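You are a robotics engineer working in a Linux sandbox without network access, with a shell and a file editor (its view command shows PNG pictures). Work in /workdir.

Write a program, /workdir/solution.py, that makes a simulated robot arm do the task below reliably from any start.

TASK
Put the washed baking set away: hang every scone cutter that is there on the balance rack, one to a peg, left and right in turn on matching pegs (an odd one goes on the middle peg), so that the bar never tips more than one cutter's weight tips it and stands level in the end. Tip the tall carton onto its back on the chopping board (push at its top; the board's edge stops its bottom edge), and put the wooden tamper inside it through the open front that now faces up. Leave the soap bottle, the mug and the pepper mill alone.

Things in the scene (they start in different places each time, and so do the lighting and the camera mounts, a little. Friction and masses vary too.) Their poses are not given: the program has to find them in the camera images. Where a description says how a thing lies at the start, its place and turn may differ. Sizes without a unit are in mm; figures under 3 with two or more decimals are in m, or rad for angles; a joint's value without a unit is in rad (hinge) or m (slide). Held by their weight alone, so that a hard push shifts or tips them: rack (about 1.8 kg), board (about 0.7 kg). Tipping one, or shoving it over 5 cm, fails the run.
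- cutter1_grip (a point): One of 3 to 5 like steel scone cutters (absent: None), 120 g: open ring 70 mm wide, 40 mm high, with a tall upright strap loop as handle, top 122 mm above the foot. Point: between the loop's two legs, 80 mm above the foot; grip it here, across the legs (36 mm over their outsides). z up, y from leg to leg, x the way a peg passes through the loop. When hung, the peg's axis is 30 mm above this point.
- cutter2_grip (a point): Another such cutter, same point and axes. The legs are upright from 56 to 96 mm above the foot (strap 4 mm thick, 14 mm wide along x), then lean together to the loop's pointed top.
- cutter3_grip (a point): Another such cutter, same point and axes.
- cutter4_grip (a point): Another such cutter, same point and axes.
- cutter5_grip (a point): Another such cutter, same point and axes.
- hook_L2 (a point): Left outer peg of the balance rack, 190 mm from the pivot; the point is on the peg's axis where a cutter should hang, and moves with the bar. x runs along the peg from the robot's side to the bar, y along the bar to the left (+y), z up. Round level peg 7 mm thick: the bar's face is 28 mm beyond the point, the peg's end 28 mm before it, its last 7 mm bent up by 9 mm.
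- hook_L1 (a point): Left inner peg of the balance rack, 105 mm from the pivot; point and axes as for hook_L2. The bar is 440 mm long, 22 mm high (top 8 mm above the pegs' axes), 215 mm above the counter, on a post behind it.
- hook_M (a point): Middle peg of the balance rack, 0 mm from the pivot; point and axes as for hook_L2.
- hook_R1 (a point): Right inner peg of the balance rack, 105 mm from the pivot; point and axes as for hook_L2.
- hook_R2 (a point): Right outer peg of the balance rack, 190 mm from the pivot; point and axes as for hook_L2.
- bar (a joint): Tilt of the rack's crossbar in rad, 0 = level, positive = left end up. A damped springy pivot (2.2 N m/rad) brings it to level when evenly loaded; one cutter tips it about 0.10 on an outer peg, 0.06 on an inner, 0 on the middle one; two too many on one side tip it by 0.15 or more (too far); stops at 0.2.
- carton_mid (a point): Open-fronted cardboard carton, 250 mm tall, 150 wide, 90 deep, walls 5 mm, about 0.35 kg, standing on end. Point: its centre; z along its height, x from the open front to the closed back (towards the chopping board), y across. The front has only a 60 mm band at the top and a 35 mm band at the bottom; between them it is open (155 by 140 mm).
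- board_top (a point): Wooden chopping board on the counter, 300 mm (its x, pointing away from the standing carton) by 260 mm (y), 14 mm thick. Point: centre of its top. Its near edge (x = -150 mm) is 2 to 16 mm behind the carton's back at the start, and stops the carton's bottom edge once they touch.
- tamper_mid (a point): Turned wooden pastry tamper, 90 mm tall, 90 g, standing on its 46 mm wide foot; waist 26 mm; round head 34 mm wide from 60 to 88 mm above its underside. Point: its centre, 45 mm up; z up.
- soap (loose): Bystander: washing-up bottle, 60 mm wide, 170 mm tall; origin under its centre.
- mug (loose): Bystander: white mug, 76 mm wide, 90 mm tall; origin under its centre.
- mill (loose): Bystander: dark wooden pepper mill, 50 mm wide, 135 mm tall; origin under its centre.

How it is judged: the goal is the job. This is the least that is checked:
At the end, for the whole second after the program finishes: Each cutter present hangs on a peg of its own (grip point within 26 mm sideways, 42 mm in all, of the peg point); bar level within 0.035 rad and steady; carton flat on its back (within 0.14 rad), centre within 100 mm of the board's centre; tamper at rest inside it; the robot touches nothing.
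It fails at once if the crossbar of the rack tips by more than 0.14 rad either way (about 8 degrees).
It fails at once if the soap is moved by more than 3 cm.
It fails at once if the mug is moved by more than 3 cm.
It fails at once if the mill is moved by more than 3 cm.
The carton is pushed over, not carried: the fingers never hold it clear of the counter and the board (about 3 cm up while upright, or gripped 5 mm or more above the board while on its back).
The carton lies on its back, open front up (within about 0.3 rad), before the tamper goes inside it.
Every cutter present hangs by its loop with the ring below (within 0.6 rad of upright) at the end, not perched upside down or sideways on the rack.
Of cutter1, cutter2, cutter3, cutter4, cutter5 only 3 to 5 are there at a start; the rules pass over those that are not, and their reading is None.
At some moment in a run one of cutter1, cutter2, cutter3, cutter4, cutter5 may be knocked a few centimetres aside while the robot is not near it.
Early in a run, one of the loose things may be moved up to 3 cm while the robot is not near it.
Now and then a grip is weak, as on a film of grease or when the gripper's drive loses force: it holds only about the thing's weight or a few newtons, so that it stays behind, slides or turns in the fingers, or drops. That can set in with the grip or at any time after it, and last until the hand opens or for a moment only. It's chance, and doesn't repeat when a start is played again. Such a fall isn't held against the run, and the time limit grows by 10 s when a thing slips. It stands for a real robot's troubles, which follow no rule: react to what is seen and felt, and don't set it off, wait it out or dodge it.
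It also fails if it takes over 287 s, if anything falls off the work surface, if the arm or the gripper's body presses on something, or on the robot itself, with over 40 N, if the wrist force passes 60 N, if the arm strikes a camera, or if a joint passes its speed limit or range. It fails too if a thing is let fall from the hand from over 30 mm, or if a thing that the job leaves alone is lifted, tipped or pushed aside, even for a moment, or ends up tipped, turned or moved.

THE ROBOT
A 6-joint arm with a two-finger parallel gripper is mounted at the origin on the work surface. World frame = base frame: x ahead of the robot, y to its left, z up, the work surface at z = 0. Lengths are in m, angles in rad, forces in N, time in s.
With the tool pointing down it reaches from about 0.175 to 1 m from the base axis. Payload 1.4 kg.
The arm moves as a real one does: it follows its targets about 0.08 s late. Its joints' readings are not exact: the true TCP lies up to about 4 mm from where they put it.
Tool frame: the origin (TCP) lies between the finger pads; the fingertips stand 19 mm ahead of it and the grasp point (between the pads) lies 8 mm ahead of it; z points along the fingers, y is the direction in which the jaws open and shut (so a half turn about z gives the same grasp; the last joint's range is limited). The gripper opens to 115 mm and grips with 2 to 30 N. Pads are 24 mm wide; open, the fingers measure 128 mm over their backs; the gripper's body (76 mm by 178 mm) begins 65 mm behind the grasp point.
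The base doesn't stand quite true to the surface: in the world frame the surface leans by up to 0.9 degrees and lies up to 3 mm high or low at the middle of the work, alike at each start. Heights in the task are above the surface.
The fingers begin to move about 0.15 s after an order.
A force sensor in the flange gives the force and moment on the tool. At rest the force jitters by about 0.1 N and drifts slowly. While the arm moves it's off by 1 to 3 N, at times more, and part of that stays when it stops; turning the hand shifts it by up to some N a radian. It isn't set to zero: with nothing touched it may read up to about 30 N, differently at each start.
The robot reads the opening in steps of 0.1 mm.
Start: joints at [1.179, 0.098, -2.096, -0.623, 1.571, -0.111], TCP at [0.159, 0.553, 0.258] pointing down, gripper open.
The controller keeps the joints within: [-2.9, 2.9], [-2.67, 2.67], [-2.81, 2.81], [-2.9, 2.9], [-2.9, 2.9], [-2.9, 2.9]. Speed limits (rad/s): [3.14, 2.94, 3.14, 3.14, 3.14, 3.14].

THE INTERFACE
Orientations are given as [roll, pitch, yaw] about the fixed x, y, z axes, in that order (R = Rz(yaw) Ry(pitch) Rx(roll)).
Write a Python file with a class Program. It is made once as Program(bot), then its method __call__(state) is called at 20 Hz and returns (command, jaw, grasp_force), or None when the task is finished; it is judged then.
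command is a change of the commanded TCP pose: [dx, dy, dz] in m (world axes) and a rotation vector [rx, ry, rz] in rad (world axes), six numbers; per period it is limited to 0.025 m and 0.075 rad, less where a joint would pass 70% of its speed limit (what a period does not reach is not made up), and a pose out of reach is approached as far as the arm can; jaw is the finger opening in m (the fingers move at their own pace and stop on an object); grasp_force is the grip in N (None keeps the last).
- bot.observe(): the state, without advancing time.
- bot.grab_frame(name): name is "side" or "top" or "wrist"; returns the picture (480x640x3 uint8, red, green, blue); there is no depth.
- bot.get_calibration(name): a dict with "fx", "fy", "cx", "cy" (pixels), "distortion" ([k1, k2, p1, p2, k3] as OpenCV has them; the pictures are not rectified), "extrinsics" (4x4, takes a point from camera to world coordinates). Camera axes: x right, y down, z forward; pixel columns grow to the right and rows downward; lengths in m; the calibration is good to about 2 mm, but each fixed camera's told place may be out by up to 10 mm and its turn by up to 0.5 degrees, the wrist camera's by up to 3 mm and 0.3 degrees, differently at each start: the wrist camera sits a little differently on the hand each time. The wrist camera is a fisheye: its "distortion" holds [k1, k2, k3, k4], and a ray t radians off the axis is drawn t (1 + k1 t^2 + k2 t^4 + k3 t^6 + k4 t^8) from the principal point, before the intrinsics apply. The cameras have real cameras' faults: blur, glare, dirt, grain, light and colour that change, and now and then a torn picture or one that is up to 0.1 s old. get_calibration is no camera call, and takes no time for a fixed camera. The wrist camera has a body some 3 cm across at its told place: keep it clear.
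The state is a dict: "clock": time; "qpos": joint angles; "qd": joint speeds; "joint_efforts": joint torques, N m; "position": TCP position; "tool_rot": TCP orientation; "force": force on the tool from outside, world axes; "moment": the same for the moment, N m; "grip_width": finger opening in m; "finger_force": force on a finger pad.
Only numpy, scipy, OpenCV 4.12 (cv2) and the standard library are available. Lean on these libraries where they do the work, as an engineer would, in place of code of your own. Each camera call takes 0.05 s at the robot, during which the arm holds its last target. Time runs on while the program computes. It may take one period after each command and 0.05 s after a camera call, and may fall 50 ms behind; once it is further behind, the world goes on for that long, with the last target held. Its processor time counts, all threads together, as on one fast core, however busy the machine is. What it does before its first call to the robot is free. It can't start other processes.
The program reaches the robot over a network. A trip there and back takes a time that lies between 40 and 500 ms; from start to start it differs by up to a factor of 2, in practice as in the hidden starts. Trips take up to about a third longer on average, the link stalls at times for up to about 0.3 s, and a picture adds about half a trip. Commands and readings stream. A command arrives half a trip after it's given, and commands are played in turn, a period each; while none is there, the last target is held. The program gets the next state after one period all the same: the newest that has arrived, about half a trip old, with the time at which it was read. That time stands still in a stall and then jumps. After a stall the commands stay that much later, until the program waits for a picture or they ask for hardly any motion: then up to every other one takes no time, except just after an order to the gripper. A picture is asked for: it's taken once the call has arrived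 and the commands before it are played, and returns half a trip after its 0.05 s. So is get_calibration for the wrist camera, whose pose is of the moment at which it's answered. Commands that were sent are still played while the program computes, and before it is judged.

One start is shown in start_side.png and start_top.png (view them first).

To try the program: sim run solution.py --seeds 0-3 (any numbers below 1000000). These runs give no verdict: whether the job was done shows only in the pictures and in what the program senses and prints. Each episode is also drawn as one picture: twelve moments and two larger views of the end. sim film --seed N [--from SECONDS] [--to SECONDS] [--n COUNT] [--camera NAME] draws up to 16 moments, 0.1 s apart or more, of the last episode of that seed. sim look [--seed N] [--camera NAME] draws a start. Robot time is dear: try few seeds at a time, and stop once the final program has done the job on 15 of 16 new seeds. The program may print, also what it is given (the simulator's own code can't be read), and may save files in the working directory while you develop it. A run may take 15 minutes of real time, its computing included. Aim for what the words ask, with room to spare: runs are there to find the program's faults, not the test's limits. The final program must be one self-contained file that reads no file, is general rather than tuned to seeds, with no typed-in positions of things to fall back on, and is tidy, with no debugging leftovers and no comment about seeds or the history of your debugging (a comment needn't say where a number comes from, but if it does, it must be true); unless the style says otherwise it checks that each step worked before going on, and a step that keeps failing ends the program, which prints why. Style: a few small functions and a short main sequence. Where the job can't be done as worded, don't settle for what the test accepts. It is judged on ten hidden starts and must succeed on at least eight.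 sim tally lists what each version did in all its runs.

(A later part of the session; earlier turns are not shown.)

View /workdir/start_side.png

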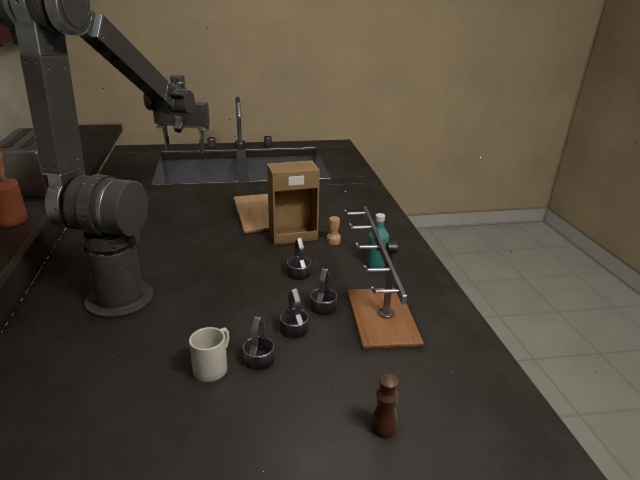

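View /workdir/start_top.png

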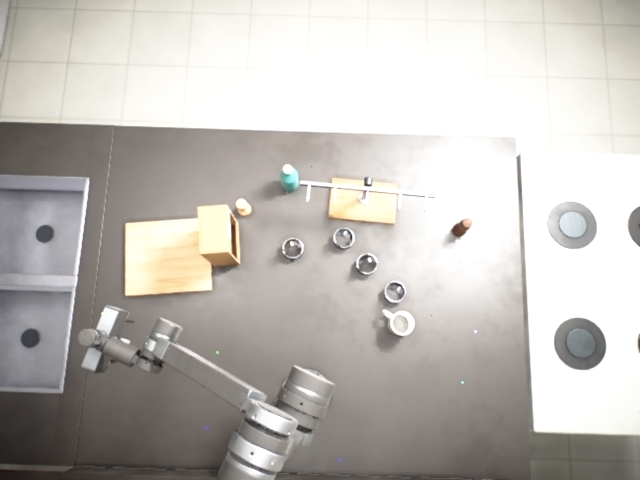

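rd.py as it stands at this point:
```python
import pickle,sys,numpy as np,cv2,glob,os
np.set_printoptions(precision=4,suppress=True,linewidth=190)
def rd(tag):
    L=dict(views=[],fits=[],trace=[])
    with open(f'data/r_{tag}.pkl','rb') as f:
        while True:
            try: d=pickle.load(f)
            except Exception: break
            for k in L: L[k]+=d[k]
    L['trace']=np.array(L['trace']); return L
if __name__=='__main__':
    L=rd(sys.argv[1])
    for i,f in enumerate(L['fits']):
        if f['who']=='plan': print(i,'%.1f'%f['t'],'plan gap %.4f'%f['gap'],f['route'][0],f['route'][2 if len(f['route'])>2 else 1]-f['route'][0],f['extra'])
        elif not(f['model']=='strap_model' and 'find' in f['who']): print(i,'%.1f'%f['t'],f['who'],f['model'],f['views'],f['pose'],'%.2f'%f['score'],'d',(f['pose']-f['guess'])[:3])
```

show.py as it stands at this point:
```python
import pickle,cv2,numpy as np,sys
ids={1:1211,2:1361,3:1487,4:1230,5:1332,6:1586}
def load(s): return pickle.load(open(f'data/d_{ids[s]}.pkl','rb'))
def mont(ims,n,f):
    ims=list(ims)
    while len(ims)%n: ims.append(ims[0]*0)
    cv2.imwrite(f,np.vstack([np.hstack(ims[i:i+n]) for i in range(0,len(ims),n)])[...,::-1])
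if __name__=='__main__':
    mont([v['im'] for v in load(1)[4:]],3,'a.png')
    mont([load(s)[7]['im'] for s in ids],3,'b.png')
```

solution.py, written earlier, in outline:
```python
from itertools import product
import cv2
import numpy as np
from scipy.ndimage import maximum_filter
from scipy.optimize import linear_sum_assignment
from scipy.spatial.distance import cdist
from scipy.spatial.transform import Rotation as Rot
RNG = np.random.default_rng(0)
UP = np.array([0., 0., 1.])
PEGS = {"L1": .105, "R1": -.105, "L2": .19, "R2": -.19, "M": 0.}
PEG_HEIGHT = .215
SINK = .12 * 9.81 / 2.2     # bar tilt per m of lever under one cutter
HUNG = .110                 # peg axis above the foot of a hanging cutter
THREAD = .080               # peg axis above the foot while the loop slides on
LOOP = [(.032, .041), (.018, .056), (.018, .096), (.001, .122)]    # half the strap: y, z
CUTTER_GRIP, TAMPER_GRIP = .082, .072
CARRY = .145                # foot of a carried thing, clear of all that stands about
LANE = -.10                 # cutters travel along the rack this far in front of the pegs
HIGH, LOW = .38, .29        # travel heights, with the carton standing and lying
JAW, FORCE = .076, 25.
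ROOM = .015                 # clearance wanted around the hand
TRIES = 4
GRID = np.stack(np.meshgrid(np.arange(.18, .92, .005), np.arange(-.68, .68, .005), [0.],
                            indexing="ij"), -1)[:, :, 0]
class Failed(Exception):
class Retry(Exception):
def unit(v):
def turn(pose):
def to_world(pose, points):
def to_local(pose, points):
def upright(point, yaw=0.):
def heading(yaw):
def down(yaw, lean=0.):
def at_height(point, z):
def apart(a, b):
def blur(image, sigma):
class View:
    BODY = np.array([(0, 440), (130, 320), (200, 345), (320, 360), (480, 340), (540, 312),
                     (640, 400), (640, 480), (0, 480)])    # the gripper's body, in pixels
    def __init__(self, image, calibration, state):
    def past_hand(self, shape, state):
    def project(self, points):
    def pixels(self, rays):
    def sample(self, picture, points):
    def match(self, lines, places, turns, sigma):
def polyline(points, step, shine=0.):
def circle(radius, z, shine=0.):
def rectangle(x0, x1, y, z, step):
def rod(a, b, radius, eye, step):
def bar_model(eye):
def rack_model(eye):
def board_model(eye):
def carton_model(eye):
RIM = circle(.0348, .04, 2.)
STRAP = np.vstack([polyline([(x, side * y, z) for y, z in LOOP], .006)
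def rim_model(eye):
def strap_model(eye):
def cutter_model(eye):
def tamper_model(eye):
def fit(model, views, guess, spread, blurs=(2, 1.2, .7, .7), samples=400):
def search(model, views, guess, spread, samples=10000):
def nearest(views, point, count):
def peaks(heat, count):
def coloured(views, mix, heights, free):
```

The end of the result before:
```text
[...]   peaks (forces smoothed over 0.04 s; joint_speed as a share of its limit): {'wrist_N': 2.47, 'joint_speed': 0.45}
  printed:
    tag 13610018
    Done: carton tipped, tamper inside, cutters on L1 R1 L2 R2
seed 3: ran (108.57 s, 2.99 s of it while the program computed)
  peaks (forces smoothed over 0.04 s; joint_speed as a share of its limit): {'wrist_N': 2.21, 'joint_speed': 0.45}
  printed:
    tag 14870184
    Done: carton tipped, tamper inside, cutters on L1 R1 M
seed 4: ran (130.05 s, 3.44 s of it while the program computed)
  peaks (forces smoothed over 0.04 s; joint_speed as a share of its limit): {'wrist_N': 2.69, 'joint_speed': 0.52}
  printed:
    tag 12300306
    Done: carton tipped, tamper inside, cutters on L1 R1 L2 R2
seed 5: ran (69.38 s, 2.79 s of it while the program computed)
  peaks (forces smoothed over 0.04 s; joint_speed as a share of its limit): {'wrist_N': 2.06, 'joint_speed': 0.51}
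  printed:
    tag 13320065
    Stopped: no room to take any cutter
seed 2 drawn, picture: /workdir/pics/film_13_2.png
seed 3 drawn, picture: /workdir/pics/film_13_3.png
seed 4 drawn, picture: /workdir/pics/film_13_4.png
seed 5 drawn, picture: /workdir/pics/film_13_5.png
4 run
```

```bash
cd /workdir; for t in 13610018 14870184 12300306 13320065; do echo == $t; python3 rd.py $t | grep -v -e find_ -e "take_cutter" ; done
```

View /workdir/pics/film_13_2.png

```text
== 13610018
0 6.8 tip_carton/search board_model [0, 1] [0.547  0.412  0.014  0.     0.     1.4389] 0.63 d [0.097 0.012 0.   ]
1 6.8 tip_carton/search board_model [0, 1] [0.5483 0.4128 0.0073 0.     0.     1.4381] 1.02 d [ 0.0012  0.0008 -0.0067]
2 6.8 tip_carton/search carton_model [0, 1, 2] [0.5113 0.2098 0.1203 0.     0.     1.3995] 0.50 d [-0.01   -0.0008  0.    ]
3 6.8 tip_carton/search carton_model [0, 1, 2] [0.5108 0.2097 0.1232 0.     0.     1.3992] 0.73 d [-0.0005 -0.0001  0.0029]
4 17.0 tip_carton/search carton_model [3, 4] [0.5376 0.3536 0.0552 0.     1.5708 1.4427] 0.56 d [-0.0013 -0.0186  0.    ]
5 17.0 tip_carton/search carton_model [3, 4] [0.5381 0.3539 0.0571 0.     1.5708 1.4453] 0.80 d [0.0005 0.0003 0.0019]
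6 27.4 survey/search rack_model [6, 7, 8, 9] [ 0.606  -0.257   0.218   0.      0.     -0.3176] 0.43 d [-0.014 -0.077  0.   ]
7 27.4 survey/search rack_model [6, 7, 8, 9] [ 0.6049 -0.2562  0.2204  0.      0.     -0.3164] 0.58 d [-0.0012  0.0008  0.0024]
8 27.4 survey bar_model [9, 8, 7, 10] [ 0.6048 -0.2566  0.219  -0.0101  0.     -0.3212] 0.55 d [-0.0001 -0.0004 -0.0014]
9 27.4 column 0.17 [] [0.775 0.075 0.    0.    0.    0.   ] 0.00 d [0. 0. 0.]
10 27.4 column 0.135 [] [ 0.62  -0.515  0.     0.     0.     0.   ] 0.00 d [0. 0. 0.]
11 27.4 column 0.09 [] [ 0.18  -0.615  0.     0.     0.     0.   ] 0.00 d [0. 0. 0.]
36 27.4 plan gap 0.0400 [0.6792 0.1675 0.0697] [0.    0.    0.145] ()
37 34.0 stow_tamper tamper_model [11, 12] [ 0.6777  0.1677 -0.0012  0.      0.      0.    ] 0.71 d [-0.0016  0.0002  0.001 ]
38 43.3 stow_tamper tamper_model [13, 14] [0.5371 0.3427 0.0174 0.     0.     0.    ] 0.60 d [0.0005 0.0007 0.0002]
39 43.3 plan gap 0.0147 [ 0.5106 -0.4817  0.0866] [-0.0398  0.0043  0.05  ] (0.6,)
40 43.3 plan gap 0.0150 [ 0.4996 -0.2943  0.0838] [0.   0.   0.05] (0.2,)
41 43.3 plan gap 0.0150 [ 0.5155 -0.1643  0.0824] [0.   0.   0.05] (0.2,)
42 43.3 plan gap 0.0150 [ 0.4152 -0.3828  0.0849] [0.   0.   0.05] (0,)
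59 48.7 plan gap 0.0150 [ 0.5101 -0.482   0.0857] [-0.0398  0.0035  0.05  ] (0.6,)
61 60.9 hang_cutter/refit_bar bar_model [18, 19] [ 0.6043 -0.2544  0.2183 -0.0087  0.     -0.3222] 0.61 d [-0.0005  0.0021 -0.0006]
62 60.9 hang_cutter cutter_model [19] [ 0.5773 -0.1363  0.1461  0.     -0.0003 -0.3212] 0.38 d [-0.0018  0.0011  0.0123]
63 64.0 release bar_model [20] [ 0.6054 -0.2552  0.2168 -0.0108  0.     -0.3217] 0.65 d [ 0.0011 -0.0007 -0.0015]
64 68.7 hang_cutter/refit_bar bar_model [21, 22] [ 0.6057 -0.2553  0.2189 -0.0652  0.     -0.3235] 0.62 d [ 0.0014 -0.0008  0.0005]
65 68.7 hang_cutter rim_model [21, 22] [ 0.6372 -0.156   0.1014  0.      0.     -0.3212] 1.44 d [ 0.0001 -0.0007 -0.0006]
66 68.7 plan gap 0.0150 [ 0.4985 -0.2938  0.0817] [0.   0.   0.05] (0.2,)
67 68.7 plan gap 0.0150 [ 0.5138 -0.1647  0.0811] [0.   0.   0.05] (0.2,)
68 68.7 plan gap 0.0150 [ 0.4145 -0.3829  0.0834] [0.   0.   0.05] (0,)
85 71.5 plan gap 0.0150 [ 0.4731 -0.2618  0.0804] [0.   0.   0.05] (0,)
87 79.8 hang_cutter/refit_bar bar_model [26, 27] [ 0.6052 -0.2561  0.2186 -0.0658  0.     -0.3197] 0.67 d [-0.0005 -0.0008 -0.0003]
88 79.8 hang_cutter cutter_model [27] [ 0.5127 -0.3341  0.146   0.     -0.0116 -0.3235] 0.41 d [-0.0009  0.0008  0.0176]
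89 82.9 release bar_model [28] [ 0.6056 -0.2559  0.2175 -0.066   0.     -0.3202] 0.47 d [ 0.0004  0.0001 -0.0011]
90 87.1 hang_cutter/refit_bar bar_model [29, 30] [ 0.6049 -0.2562  0.2173 -0.0066  0.     -0.3187] 0.63 d [-0.0003 -0.0001 -0.0012]
91 87.1 hang_cutter rim_model [29, 30] [ 0.5723 -0.356   0.1061  0.      0.     -0.3235] 1.46 d [ 0.0022 -0.0007 -0.0019]
92 87.1 plan gap 0.0150 [ 0.5154 -0.1643  0.08  ] [0.   0.   0.05] (0.2,)
93 87.1 plan gap 0.0150 [ 0.4154 -0.3827  0.084 ] [0.   0.   0.05] (0,)
110 89.9 plan gap 0.0150 [ 0.5156 -0.1646  0.0814] [0.   0.   0.05] (0.2,)
112 98.4 hang_cutter/refit_bar bar_model [34, 35] [ 0.6055 -0.2549  0.2189 -0.0045  0.     -0.3235] 0.50 d [0.0007 0.0013 0.0016]
113 98.4 hang_cutter cutter_model [35] [ 0.604  -0.0559  0.144   0.     -0.009  -0.3187] 0.40 d [-0.0016  0.0004  0.0146]
114 101.7 release bar_model [36] [ 0.6054 -0.2576  0.2166 -0.0275  0.     -0.3207] 0.45 d [-0.0001 -0.0027 -0.0023]
115 106.2 hang_cutter/refit_bar bar_model [37, 38] [ 0.6061 -0.2551  0.2175 -0.1135  0.     -0.3252] 0.50 d [ 0.0006 -0.0002 -0.0014]
116 106.2 hang_cutter rim_model [37, 38] [ 0.6655 -0.0763  0.0851  0.      0.     -0.3187] 1.74 d [ 0.0009 -0.0007 -0.0008]
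117 106.2 plan gap 0.0150 [ 0.4163 -0.3818  0.0862] [0.   0.   0.05] (0,)
134 109.6 plan gap 0.0150 [ 0.4151 -0.383   0.0841] [0.   0.   0.05] (0,)
136 118.0 hang_cutter/refit_bar bar_model [42, 43] [ 0.6045 -0.2561  0.2178 -0.1141  0.     -0.3193] 0.59 d [-0.0017 -0.001   0.0003]
137 118.0 hang_cutter cutter_model [43] [ 0.4865 -0.413   0.1473  0.     -0.0114 -0.3252] 0.39 d [-0.0006  0.0012  0.0152]
138 121.3 release bar_model [44] [ 0.605  -0.2563  0.2171 -0.0774  0.     -0.3181] 0.46 d [ 0.0005 -0.0001 -0.0007]
139 125.5 hang_cutter/refit_bar bar_model [45, 46] [ 0.6041 -0.2559  0.2181 -0.0037  0.     -0.3178] 0.54 d [-0.0003  0.0002  0.0002]
140 125.5 hang_cutter rim_model [45, 46] [ 0.5447 -0.4364  0.1088  0.      0.     -0.3252] 1.55 d [ 0.0018 -0.0006  0.    ]
== 14870184
0 7.1 tip_carton/search board_model [0, 1] [0.4179 0.3292 0.014  0.     0.     1.4752] 0.63 d [-0.0321 -0.0708  0.    ]
1 7.1 tip_carton/search board_model [0, 1] [0.4179 0.3283 0.0092 0.     0.     1.4717] 1.02 d [-0.     -0.0009 -0.0048]
2 7.1 tip_carton/search carton_model [0, 1, 2] [0.4202 0.1223 0.1222 0.     0.     1.4681] 0.49 d [ 0.0225 -0.0029  0.    ]
3 7.1 tip_carton/search carton_model [0, 1, 2] [0.4204 0.123  0.1237 0.     0.     1.4706] 0.74 d [0.0002 0.0006 0.0015]
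4 17.6 tip_carton/search carton_model [3, 4] [0.4335 0.2625 0.0557 0.     1.5708 1.4692] 0.56 d [-0.0034 -0.0246  0.    ]
5 17.6 tip_carton/search carton_model [3, 4] [0.4339 0.2631 0.0588 0.     1.5708 1.4652] 0.82 d [0.0004 0.0006 0.0031]
6 28.6 survey/search rack_model [6, 7, 8, 9] [ 0.6423 -0.1054  0.218   0.      0.      0.017 ] 0.46 d [0.0223 0.0746 0.    ]
7 28.6 survey/search rack_model [6, 7, 8, 9] [ 0.6424 -0.1055  0.2185  0.      0.      0.0194] 0.61 d [ 0.0001 -0.0001  0.0005]
8 28.6 survey bar_model [7, 8, 9, 6] [ 0.6425 -0.1052  0.2183 -0.0093  0.      0.0156] 0.58 d [ 0.0001  0.0003 -0.0002]
9 28.6 column 0.17 [] [0.84  0.075 0.    0.    0.    0.   ] 0.00 d [0. 0. 0.]
10 28.6 column 0.135 [] [ 0.555 -0.475  0.     0.     0.     0.   ] 0.00 d [0. 0. 0.]
11 28.6 column 0.09 [] [ 0.285 -0.33   0.     0.     0.     0.   ] 0.00 d [0. 0. 0.]
36 28.6 plan gap 0.0366 [0.6077 0.1882 0.0708] [0.    0.    0.145] ()
37 35.4 stow_tamper tamper_model [11, 12] [0.6066 0.185  0.     0.     0.     0.    ] 0.72 d [-0.0011 -0.0032  0.0012]
38 44.6 stow_tamper tamper_model [13, 14] [0.4325 0.2514 0.02   0.     0.     0.    ] 0.61 d [-0.0002  0.0002  0.0013]
39 44.6 plan gap 0.0150 [ 0.502  -0.2457  0.0843] [0.   0.   0.05] (0,)
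40 44.6 plan gap 0.0150 [ 0.468  -0.0011  0.081 ] [0.   0.   0.05] (0,)
41 44.6 plan gap 0.0150 [ 0.4554 -0.4476  0.0865] [0.   0.   0.05] (0,)
58 48.7 plan gap 0.0150 [ 0.5024 -0.2458  0.083 ] [0.   0.   0.05] (0,)
60 58.4 hang_cutter/refit_bar bar_model [18, 19] [ 0.6431 -0.1052  0.2192 -0.0129  0.      0.0176] 0.64 d [ 0.0006 -0.      0.0008]
61 58.4 hang_cutter cutter_model [19] [ 0.5781 -0.0005  0.1477  0.     -0.0128  0.0156] 0.35 d [-0.0008  0.0007  0.0167]
62 61.6 release bar_model [20] [ 0.6428 -0.1052  0.2181 -0.0124  0.      0.0176] 0.49 d [-0.0002  0.     -0.0011]
63 66.1 hang_cutter/refit_bar bar_model [21, 22] [ 0.6424 -0.105   0.2182 -0.0652  0.      0.0156] 0.62 d [-0.0007  0.0003 -0.0009]
64 66.1 hang_cutter rim_model [21, 22] [ 0.6412 -0.0012  0.1042  0.      0.      0.0156] 1.17 d [ 0.0025 -0.0009  0.0028]
65 66.1 plan gap 0.0150 [ 0.456  -0.4477  0.0859] [0.   0.   0.05] (0,)
66 66.1 plan gap 0.0150 [0.4438 0.0666 0.078 ] [0.   0.   0.05] (0,)
83 70.0 plan gap 0.0150 [ 0.4546 -0.4477  0.0844] [0.   0.   0.05] (0,)
85 79.2 hang_cutter/refit_bar bar_model [26, 27] [ 0.6419 -0.1062  0.2186 -0.0622  0.      0.017 ] 0.62 d [-0.0004 -0.0012  0.0004]
86 79.2 hang_cutter cutter_model [27] [ 0.5818 -0.2099  0.1489  0.     -0.018   0.0156] 0.39 d [-0.0002  0.0008  0.0165]
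87 82.4 release bar_model [28] [ 0.6418 -0.1061  0.2178 -0.063   0.      0.0167] 0.48 d [-0.0001  0.0001 -0.0008]
88 86.9 hang_cutter/refit_bar bar_model [29, 30] [ 0.6414 -0.1062  0.2183 -0.0038  0.      0.0171] 0.58 d [-0.0005  0.     -0.0003]
89 86.9 hang_cutter rim_model [29, 30] [ 0.6443 -0.2102  0.1086  0.      0.      0.0156] 1.22 d [ 0.0031  0.001  -0.0001]
90 86.9 plan gap 0.0150 [0.4426 0.0688 0.0765] [0.   0.   0.05] (0,)
107 90.6 plan gap 0.0150 [0.4463 0.0661 0.0803] [0.   0.   0.05] (0,)
109 99.7 hang_cutter/refit_bar bar_model [34, 35] [ 0.6425 -0.1056  0.219  -0.0075  0.      0.0165] 0.59 d [0.0011 0.0005 0.0007]
110 99.7 hang_cutter cutter_model [35] [ 0.5799 -0.106   0.1443  0.     -0.0221  0.0171] 0.40 d [0.0004 0.0012 0.0159]
111 102.8 release bar_model [36] [ 0.643  -0.1063  0.221  -0.0222  0.      0.0215] 0.47 d [ 0.0005 -0.0006  0.002 ]
112 107.2 hang_cutter/refit_bar bar_model [37, 38] [ 0.6415 -0.1057  0.2193 -0.0075  0.      0.0171] 0.56 d [-0.001  -0.0001  0.0003]
113 107.2 hang_cutter rim_model [37, 38] [ 0.6425 -0.1053  0.1095  0.      0.      0.0171] 1.01 d [0.0029 0.0005 0.0002]
== 12300306
0 7.1 tip_carton/search board_model [0, 1] [0.4528 0.3879 0.014  0.     0.     1.4754] 0.59 d [ 0.0028 -0.0121  0.    ]
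1 7.1 tip_carton/search board_model [0, 1] [0.4521 0.3878 0.0052 0.     0.     1.4806] 0.97 d [-0.0008 -0.0001 -0.0088]
2 7.1 tip_carton/search carton_model [0, 1, 2] [0.4306 0.1857 0.1182 0.     0.     1.4723] 0.42 d [-0.0031  0.0011  0.    ]
3 7.1 tip_carton/search carton_model [0, 1, 2] [0.4306 0.1861 0.1199 0.     0.     1.4689] 0.60 d [-0.      0.0003  0.0017]
4 17.6 tip_carton/search carton_model [3, 4] [0.4432 0.3263 0.0519 0.     1.5708 1.4866] 0.51 d [-0.0042 -0.0239  0.    ]
5 17.6 tip_carton/search carton_model [3, 4] [0.4437 0.3272 0.0561 0.     1.5708 1.4815] 0.74 d [0.0005 0.0009 0.0042]
6 28.6 survey/search rack_model [6, 7, 8, 9] [ 0.5898 -0.2181  0.218   0.      0.     -0.1558] 0.44 d [-0.0302 -0.0381  0.    ]
7 28.6 survey/search rack_model [6, 7, 8, 9] [ 0.5907 -0.2188  0.2162  0.      0.     -0.1547] 0.61 d [ 0.0009 -0.0006 -0.0018]
8 28.6 survey bar_model [9, 8, 7, 10] [ 0.5905 -0.2188  0.2161 -0.0054  0.     -0.1583] 0.57 d [-0.0002 -0.     -0.0002]
9 28.6 column 0.17 [] [0.775 0.08  0.    0.    0.    0.   ] 0.00 d [0. 0. 0.]
10 28.6 column 0.135 [] [ 0.605 -0.475  0.     0.     0.     0.   ] 0.00 d [0. 0. 0.]
11 28.6 column 0.09 [] [ 0.24 -0.37  0.    0.    0.    0.  ] 0.00 d [0. 0. 0.]
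36 28.6 plan gap 0.0400 [0.5811 0.1331 0.0674] [0.    0.    0.145] ()
37 35.1 stow_tamper tamper_model [11, 12] [ 0.582   0.1315 -0.0016  0.      0.      0.    ] 0.69 d [ 0.0009 -0.0016  0.003 ]
38 44.5 stow_tamper tamper_model [13, 14] [0.443  0.3157 0.0154 0.     0.     0.    ] 0.51 d [ 0.0003  0.0005 -0.0007]
39 44.5 plan gap 0.0094 [0.5473 0.0293 0.0762] [-0.0169 -0.0363  0.05  ] (0.4,)
40 44.5 plan gap 0.0150 [ 0.4781 -0.036   0.0768] [0.   0.   0.05] (0,)
41 44.5 plan gap 0.0150 [0.4286 0.0627 0.0756] [0.   0.   0.05] (0,)
42 44.5 plan gap 0.0150 [ 0.3583 -0.2771  0.0808] [0.   0.   0.05] (0,)
59 48.2 plan gap 0.0085 [0.5472 0.0292 0.0787] [-0.0158 -0.0368  0.05  ] (0.4,)
61 60.1 hang_cutter/refit_bar bar_model [18, 19] [ 0.5919 -0.2183  0.2168 -0.0092  0.     -0.1555] 0.67 d [0.0014 0.0005 0.0007]
62 60.1 hang_cutter cutter_model [19] [ 0.5434 -0.1052  0.1409  0.      0.0094 -0.1583] 0.42 d [-0.0024  0.0001  0.0143]
63 63.3 release bar_model [20] [ 0.5919 -0.2187  0.2156 -0.0181  0.     -0.1548] 0.59 d [ 0.0001 -0.0004 -0.0012]
64 68.0 hang_cutter/refit_bar bar_model [21, 22] [ 0.5911 -0.2177  0.2158 -0.0709  0.     -0.1593] 0.61 d [-0.0007  0.0006 -0.001 ]
65 68.0 hang_cutter rim_model [21, 22] [ 0.606  -0.1159  0.0995  0.      0.     -0.1583] 1.39 d [ 0.0003 -0.0019  0.0011]
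66 68.0 plan gap 0.0150 [ 0.4787 -0.0354  0.0802] [0.   0.   0.05] (0,)
67 68.0 plan gap 0.0150 [0.4292 0.0623 0.0796] [0.   0.   0.05] (0,)
68 68.0 plan gap 0.0150 [ 0.3616 -0.2745  0.0806] [0.   0.   0.05] (0,)
85 70.9 plan gap 0.0150 [ 0.4785 -0.0358  0.078 ] [0.   0.   0.05] (0,)
87 80.1 hang_cutter/refit_bar bar_model [26, 27] [ 0.5902 -0.2188  0.2158 -0.0636  0.     -0.1574] 0.60 d [-0.0009 -0.0012 -0.    ]
88 80.1 hang_cutter cutter_model [27] [ 0.5119 -0.3098  0.1418  0.     -0.0031 -0.1593] 0.39 d [-0.0014  0.0014  0.0158]
89 83.3 release bar_model [28] [ 0.5898 -0.2193  0.2155 -0.0609  0.     -0.1572] 0.47 d [-0.0004 -0.0005 -0.0003]
90 87.7 hang_cutter/refit_bar bar_model [29, 30] [ 0.5891 -0.2184  0.2159 -0.0076  0.     -0.1568] 0.63 d [-0.0011  0.0004  0.0002]
91 87.7 hang_cutter rim_model [29, 30] [ 0.5727 -0.3217  0.1058  0.      0.     -0.1593] 1.15 d [ 0.002   0.0001 -0.001 ]
92 87.7 plan gap 0.0150 [0.4288 0.0625 0.0776] [0.   0.   0.05] (0,)
93 87.7 plan gap 0.0150 [ 0.3611 -0.2751  0.0811] [0.   0.   0.05] (0,)
110 91.6 plan gap 0.0150 [0.4298 0.0631 0.0779] [0.   0.   0.05] (0,)
112 100.4 hang_cutter/refit_bar bar_model [34, 35] [ 0.5924 -0.2172  0.2172  0.0017  0.     -0.1561] 0.57 d [0.0033 0.0012 0.0012]
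113 100.4 hang_cutter cutter_model [35] [ 0.5558 -0.02    0.1423  0.     -0.0007 -0.1568] 0.39 d [-0.0017  0.0011  0.0163]
114 103.9 release bar_model [36] [ 0.593  -0.218   0.2166 -0.028   0.     -0.1624] 0.44 d [ 0.0006 -0.0008 -0.0006]
115 108.4 hang_cutter/refit_bar bar_model [37, 38] [ 0.5915 -0.218   0.2149 -0.1025  0.     -0.1569] 0.53 d [-0.0009 -0.0008 -0.0023]
116 108.4 hang_cutter rim_model [37, 38] [ 0.6198 -0.0318  0.0847  0.      0.     -0.1568] 1.65 d [ 0.0007 -0.0008 -0.0007]
117 108.4 plan gap 0.0150 [ 0.3619 -0.2738  0.0814] [0.   0.   0.05] (0,)
134 111.8 plan gap 0.0150 [ 0.359  -0.2759  0.0782] [0.   0.   0.05] (0,)
136 120.7 hang_cutter/refit_bar bar_model [42, 43] [ 0.5895 -0.2196  0.2161 -0.1103  0.     -0.1604] 0.50 d [-0.002  -0.0016  0.0012]
137 120.7 hang_cutter cutter_model [43] [ 0.4989 -0.3932  0.1435  0.      0.0054 -0.1569] 0.40 d [-0.0018  0.0018  0.0173]
138 124.2 release bar_model [44] [ 0.5893 -0.2194  0.2154 -0.0782  0.     -0.1546] 0.38 d [-0.0003  0.0003 -0.0007]
139 128.7 hang_cutter/refit_bar bar_model [45, 46] [ 0.5886 -0.2182  0.2155  0.0014  0.     -0.1539] 0.49 d [-0.0009  0.0014 -0.0007]
140 128.7 hang_cutter rim_model [45, 46] [ 0.5583 -0.4061  0.1052  0.      0.     -0.1569] 1.61 d [ 0.0008 -0.0005  0.0001]
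== 13320065
0 6.9 tip_carton/search board_model [0, 1] [0.4432 0.5042 0.014  0.     0.     1.4317] 0.56 d [-0.0068  0.1042  0.    ]
1 6.9 tip_carton/search board_model [0, 1] [0.443  0.5059 0.0059 0.     0.     1.4336] 0.94 d [-0.0002  0.0017 -0.0081]
2 6.9 tip_carton/search carton_model [0, 1, 2] [0.3842 0.3037 0.1189 0.     0.     1.402 ] 0.46 d [-0.0308 -0.0002  0.    ]
3 6.9 tip_carton/search carton_model [0, 1, 2] [0.3847 0.304  0.1218 0.     0.     1.4043] 0.73 d [0.0005 0.0003 0.0029]
4 17.1 tip_carton/search carton_model [3, 4] [0.4077 0.4532 0.0538 0.     1.5708 1.4389] 0.55 d [-0.0044 -0.0135  0.    ]
5 17.1 tip_carton/search carton_model [3, 4] [0.4073 0.4538 0.0561 0.     1.5708 1.4384] 0.80 d [-0.0004  0.0007  0.0022]
6 27.5 survey/search rack_model [6, 7, 8, 9] [ 0.6048 -0.1795  0.218   0.      0.     -0.1237] 0.43 d [-0.0152  0.0005  0.    ]
7 27.5 survey/search rack_model [6, 7, 8, 9] [ 0.6051 -0.1799  0.2173  0.      0.     -0.122 ] 0.59 d [ 0.0003 -0.0004 -0.0007]
8 27.5 survey bar_model [9, 8, 7, 10] [ 0.6049 -0.1801  0.2171 -0.0081  0.     -0.127 ] 0.55 d [-0.0002 -0.0002 -0.0002]
9 27.5 column 0.17 [] [0.79  0.045 0.    0.    0.    0.   ] 0.00 d [0. 0. 0.]
10 27.5 column 0.135 [] [ 0.575 -0.49   0.     0.     0.     0.   ] 0.00 d [0. 0. 0.]
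11 27.5 column 0.09 [] [ 0.295 -0.345  0.     0.     0.     0.   ] 0.00 d [0. 0. 0.]
36 27.5 plan gap 0.0197 [0.7132 0.1133 0.0696] [0.    0.    0.145] ()
37 33.9 stow_tamper tamper_model [11, 12] [ 0.7102  0.1109 -0.0016  0.      0.      0.    ] 0.73 d [-0.003  -0.0024  0.0008]
38 44.1 stow_tamper tamper_model [13, 14] [0.4055 0.4422 0.0123 0.     0.     0.    ] 0.51 d [-0.0002  0.0003 -0.0038]
39 44.1 plan gap 0.0150 [ 0.5367 -0.0137  0.0788] [0.   0.   0.05] (0.4,)
40 44.1 plan gap 0.0150 [ 0.4836 -0.2451  0.0821] [0.   0.   0.05] (0,)
41 44.1 plan gap 0.0150 [ 0.4256 -0.1501  0.0805] [0.   0.   0.05] (0,)
58 48.1 plan gap 0.0150 [ 0.5367 -0.0135  0.0797] [0.   0.   0.05] (0.4,)
60 57.4 hang_cutter/refit_bar bar_model [18, 19] [ 0.6057 -0.1787  0.2178 -0.0111  0.     -0.1264] 0.57 d [0.0008 0.0015 0.0007]
61 57.4 hang_cutter cutter_model [19] [ 0.5548 -0.0679  0.1419  0.     -0.0045 -0.127 ] 0.42 d [-0.0018  0.0002  0.0141]
62 60.5 release bar_model [20] [ 0.6052 -0.179   0.2169 -0.0102  0.     -0.1269] 0.60 d [-0.0005 -0.0003 -0.0009]
63 65.0 hang_cutter/refit_bar bar_model [21, 22] [ 0.6057 -0.1788  0.2171 -0.0785  0.     -0.131 ] 0.60 d [-0.     -0.0001 -0.0007]
64 65.0 hang_cutter rim_model [21, 22] [ 0.6182 -0.0761  0.0991  0.      0.     -0.127 ] 1.35 d [ 0.0008 -0.0014  0.0003]
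65 65.0 plan gap 0.0150 [ 0.4842 -0.2454  0.0795] [0.   0.   0.05] (0,)
66 65.0 plan gap 0.0150 [ 0.4261 -0.1495  0.0802] [0.   0.   0.05] (0,)
83 67.7 plan gap 0.0017 [ 0.484  -0.2449  0.0818] [0.   0.   0.05] (0,)
```

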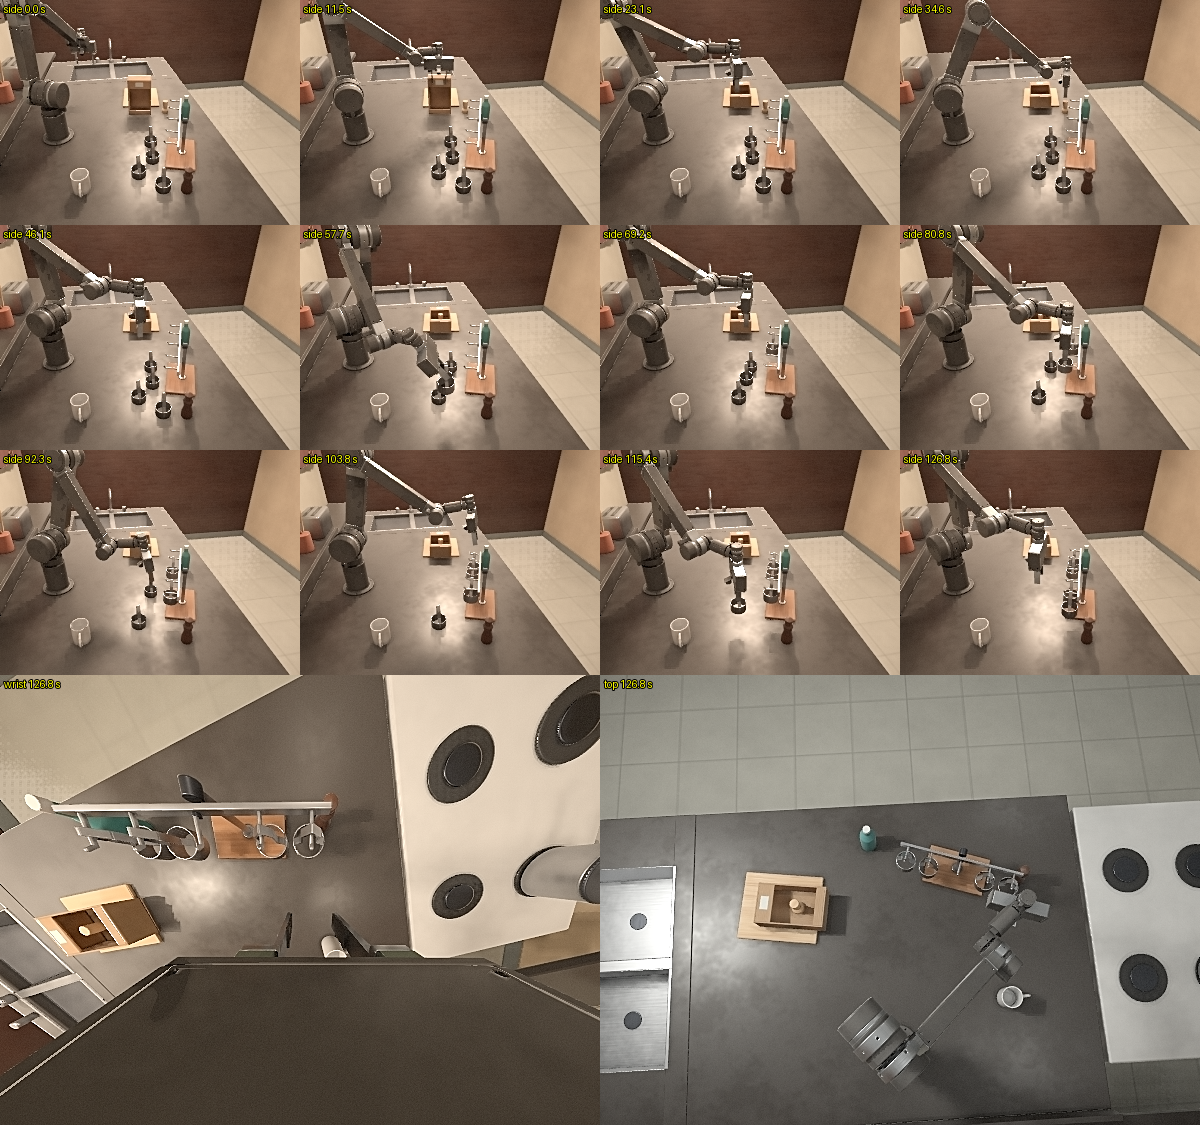

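```bash
cd /workdir; cat > tr.py <<'EOF'
from rd import *
for tag in sys.argv[1:]:
    T=rd(tag)['trace'];h=T[:,10]>0
    e=np.flatnonzero(np.diff(np.r_[0,h,0])).reshape(-1,2)
    for a,b in e: print(tag,'%.1f-%.1f'%(T[a,0],T[b-1,0]),'w',T[a:b,4].min(),T[a:b,4].max(),'ff %.1f %.1f'%(T[a:b,5].min(),T[a:b,5].max()), 'closing',(T[a-18:a:2,4]*1000).round(0), 'opening',(T[b:b+18:3,4]*1000).round(0))
    print(' q',T[:,14:].min(0).round(2),T[:,14:].max(0).round(2))
EOF
python3 tr.py 12110170 13610018 14870184 12300306 13320065
cat > t8.py <<'EOF'
from solution import *
from rd import *
from show import mont
out=[]
for tag in sys.argv[1:]:
    L=rd(tag);W=[View(d['im'],d['cal'],d['st']) for d in L['views'][5:11]]
    a=ringed(W,circle(.036,.09,2.));b=coloured(W,(.33,.33,.33),(.02,.05,.08),1);c=coloured(W,(1,-1,0),(.02,.07,.12),1)
    print(tag,peaks(a,3)[:,:2].tolist(),np.sort(a[a==maximum_filter(a,13)])[-3:],peaks(a*b,2)[:,:2].tolist())
    out+=[cv2.resize(np.clip(x[::-1,::-1]*255,0,255).astype(np.uint8),None,fx=2,fy=2)[...,None].repeat(3,2) for x in (a,b,c)]
mont(out,3,'a.png')
EOF
python3 t8.py 12110170 13610018 14870184 12300306 13320065
```

View /workdir/a.png

```text
12110170 35.8-40.4 w 0.03335 0.03335 ff 21.8 25.0 closing [76. 76. 76. 65. 50. 34. 33. 33. 33.] opening [33. 33. 35. 54. 60. 60.]
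12110170 52.4-59.1 w 0.035815 0.035815 ff 25.0 25.0 closing [76. 76. 76. 66. 51. 36. 36. 36. 36.] opening [36. 36. 46. 57. 58. 58.]
12110170 70.9-77.4 w 0.035815 0.035815 ff 25.0 25.0 closing [76. 76. 76. 65. 51. 36. 36. 36. 36.] opening [36. 36. 46. 57. 58. 58.]
12110170 102.7-109.2 w 0.035815 0.035815 ff 25.0 25.0 closing [76. 76. 76. 65. 50. 36. 36. 36. 36.] opening [36. 36. 46. 57. 58. 58.]
 q [-1.1  -0.68 -2.57 -1.2   1.57 -1.2 ] [ 1.18  0.6  -1.72 -0.14  1.57  0.82]
13610018 36.1-39.8 w 0.03335 0.03335 ff 25.0 25.0 closing [76. 76. 76. 74. 61. 45. 33. 33. 33.] opening [33. 33. 33. 40. 58. 60.]
13610018 54.8-63.7 w 0.035815 0.035815 ff 25.0 25.0 closing [76. 76. 76. 65. 50. 36. 36. 36. 36.] opening [36. 36. 47. 57. 58. 58.]
13610018 76.0-82.5 w 0.035815 0.035815 ff 25.0 25.0 closing [76. 76. 76. 65. 50. 36. 36. 36. 36.] opening [36. 36. 46. 57. 58. 58.]
13610018 94.4-101.4 w 0.035815 0.035815 ff 25.0 25.0 closing [76. 76. 76. 65. 50. 36. 36. 36. 36.] opening [36. 36. 47. 57. 58. 58.]
13610018 114.1-121.0 w 0.035815 0.035815 ff 25.0 25.0 closing [76. 76. 76. 72. 59. 43. 36. 36. 36.] opening [36. 36. 47. 57. 58. 58.]
 q [-1.08 -0.57 -2.45 -1.71  1.54 -1.27] [ 1.18  0.75 -1.72 -0.14  2.06  0.82]
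14870184 37.4-41.0 w 0.03335 0.03335 ff 25.0 25.0 closing [76. 76. 76. 70. 55. 38. 33. 33. 33.] opening [33. 33. 40. 58. 60. 60.]
14870184 53.8-61.2 w 0.03596 0.03596 ff 25.0 25.0 closing [76. 76. 76. 70. 56. 39. 36. 36. 36.] opening [36. 36. 42. 57. 58. 58.]
14870184 74.6-82.0 w 0.035815 0.035815 ff 24.9 24.9 closing [76. 76. 76. 71. 54. 39. 36. 36. 36.] opening [36. 36. 42. 57. 58. 58.]
14870184 95.3-102.4 w 0.035815 0.035815 ff 25.0 25.0 closing [76. 76. 76. 76. 72. 58. 42. 36. 36.] opening [36. 36. 45. 57. 58. 58.]
 q [-1.01 -0.57 -2.5  -1.2   1.57 -1.52] [ 1.18  0.55 -1.79 -0.14  1.57  0.82]
12300306 37.1-40.9 w 0.03335 0.03335 ff 25.0 25.0 closing [76. 76. 76. 71. 56. 40. 33. 33. 33.] opening [33. 33. 33. 37. 56. 60.]
12300306 54.6-62.9 w 0.035815 0.035815 ff 24.9 24.9 closing [76. 76. 76. 71. 55. 40. 36. 36. 36.] opening [36. 36. 43. 57. 58. 58.]
12300306 75.4-82.8 w 0.035815 0.035815 ff 25.0 25.0 closing [76. 76. 76. 71. 67. 67. 36. 36. 36.] opening [36. 36. 43. 57. 58. 58.]
12300306 96.1-103.4 w 0.035815 0.035815 ff 25.0 25.0 closing [76. 76. 76. 70. 55. 39. 36. 36. 36.] opening [36. 36. 43. 57. 58. 58.]
12300306 116.4-123.7 w 0.035815 0.035815 ff 24.9 24.9 closing [76. 76. 76. 70. 55. 39. 36. 36. 36.] opening [36. 36. 42. 57. 58. 58.]
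 q [-1.   -0.57 -2.54 -1.62  1.57 -1.37] [ 1.18  0.54 -1.75 -0.14  1.89  1.64]
13320065 36.0-40.6 w 0.03335 0.03335 ff 25.0 25.0 closing [76. 76. 76. 76. 65. 51. 34. 33. 33.] opening [33. 33. 33. 38. 57. 60.]
13320065 53.2-60.2 w 0.035815 0.035815 ff 25.0 25.0 closing [76. 76. 76. 66. 52. 36. 36. 36. 36.] opening [36. 36. 46. 57. 58. 58.]
 q [-1.   -0.57 -2.47 -1.81  1.46 -1.01] [ 1.18  0.67 -1.67 -0.14  1.62  2.15]
12110170 [[0.26500000000000007, -0.33499999999999974], [0.44500000000000023, 0.5750000000000012], [0.5200000000000002, 0.5750000000000012]] [0.5551 0.5651 0.6311] [[0.26500000000000007, -0.33499999999999974], [0.4950000000000003, 0.5750000000000012]]
13610018 [[0.5600000000000003, 0.46000000000000096], [0.5150000000000003, 0.46500000000000086], [0.18, -0.615]] [0.352  0.4059 0.4209] [[0.5600000000000003, 0.46000000000000096], [0.6450000000000005, 0.35000000000000087]]
14870184 [[0.2850000000000001, -0.32999999999999974], [0.4000000000000002, 0.3800000000000009], [0.18, -0.615]] [0.359  0.5044 0.8771] [[0.2850000000000001, -0.32999999999999974], [0.4000000000000002, 0.3800000000000009]]
12300306 [[0.4050000000000002, 0.43500000000000105], [0.24000000000000005, -0.3699999999999998], [0.46000000000000024, 0.43000000000000094]] [0.4534 0.4761 0.4963] [[0.24000000000000005, -0.3699999999999998], [0.46000000000000024, 0.43000000000000094]]
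13320065 [[0.2950000000000001, -0.34499999999999975], [0.38000000000000017, 0.565000000000001], [0.45500000000000024, 0.5550000000000012]] [0.6146 0.6445 0.8925] [[0.2950000000000001, -0.34499999999999975], [0.38000000000000017, 0.565000000000001]]
```

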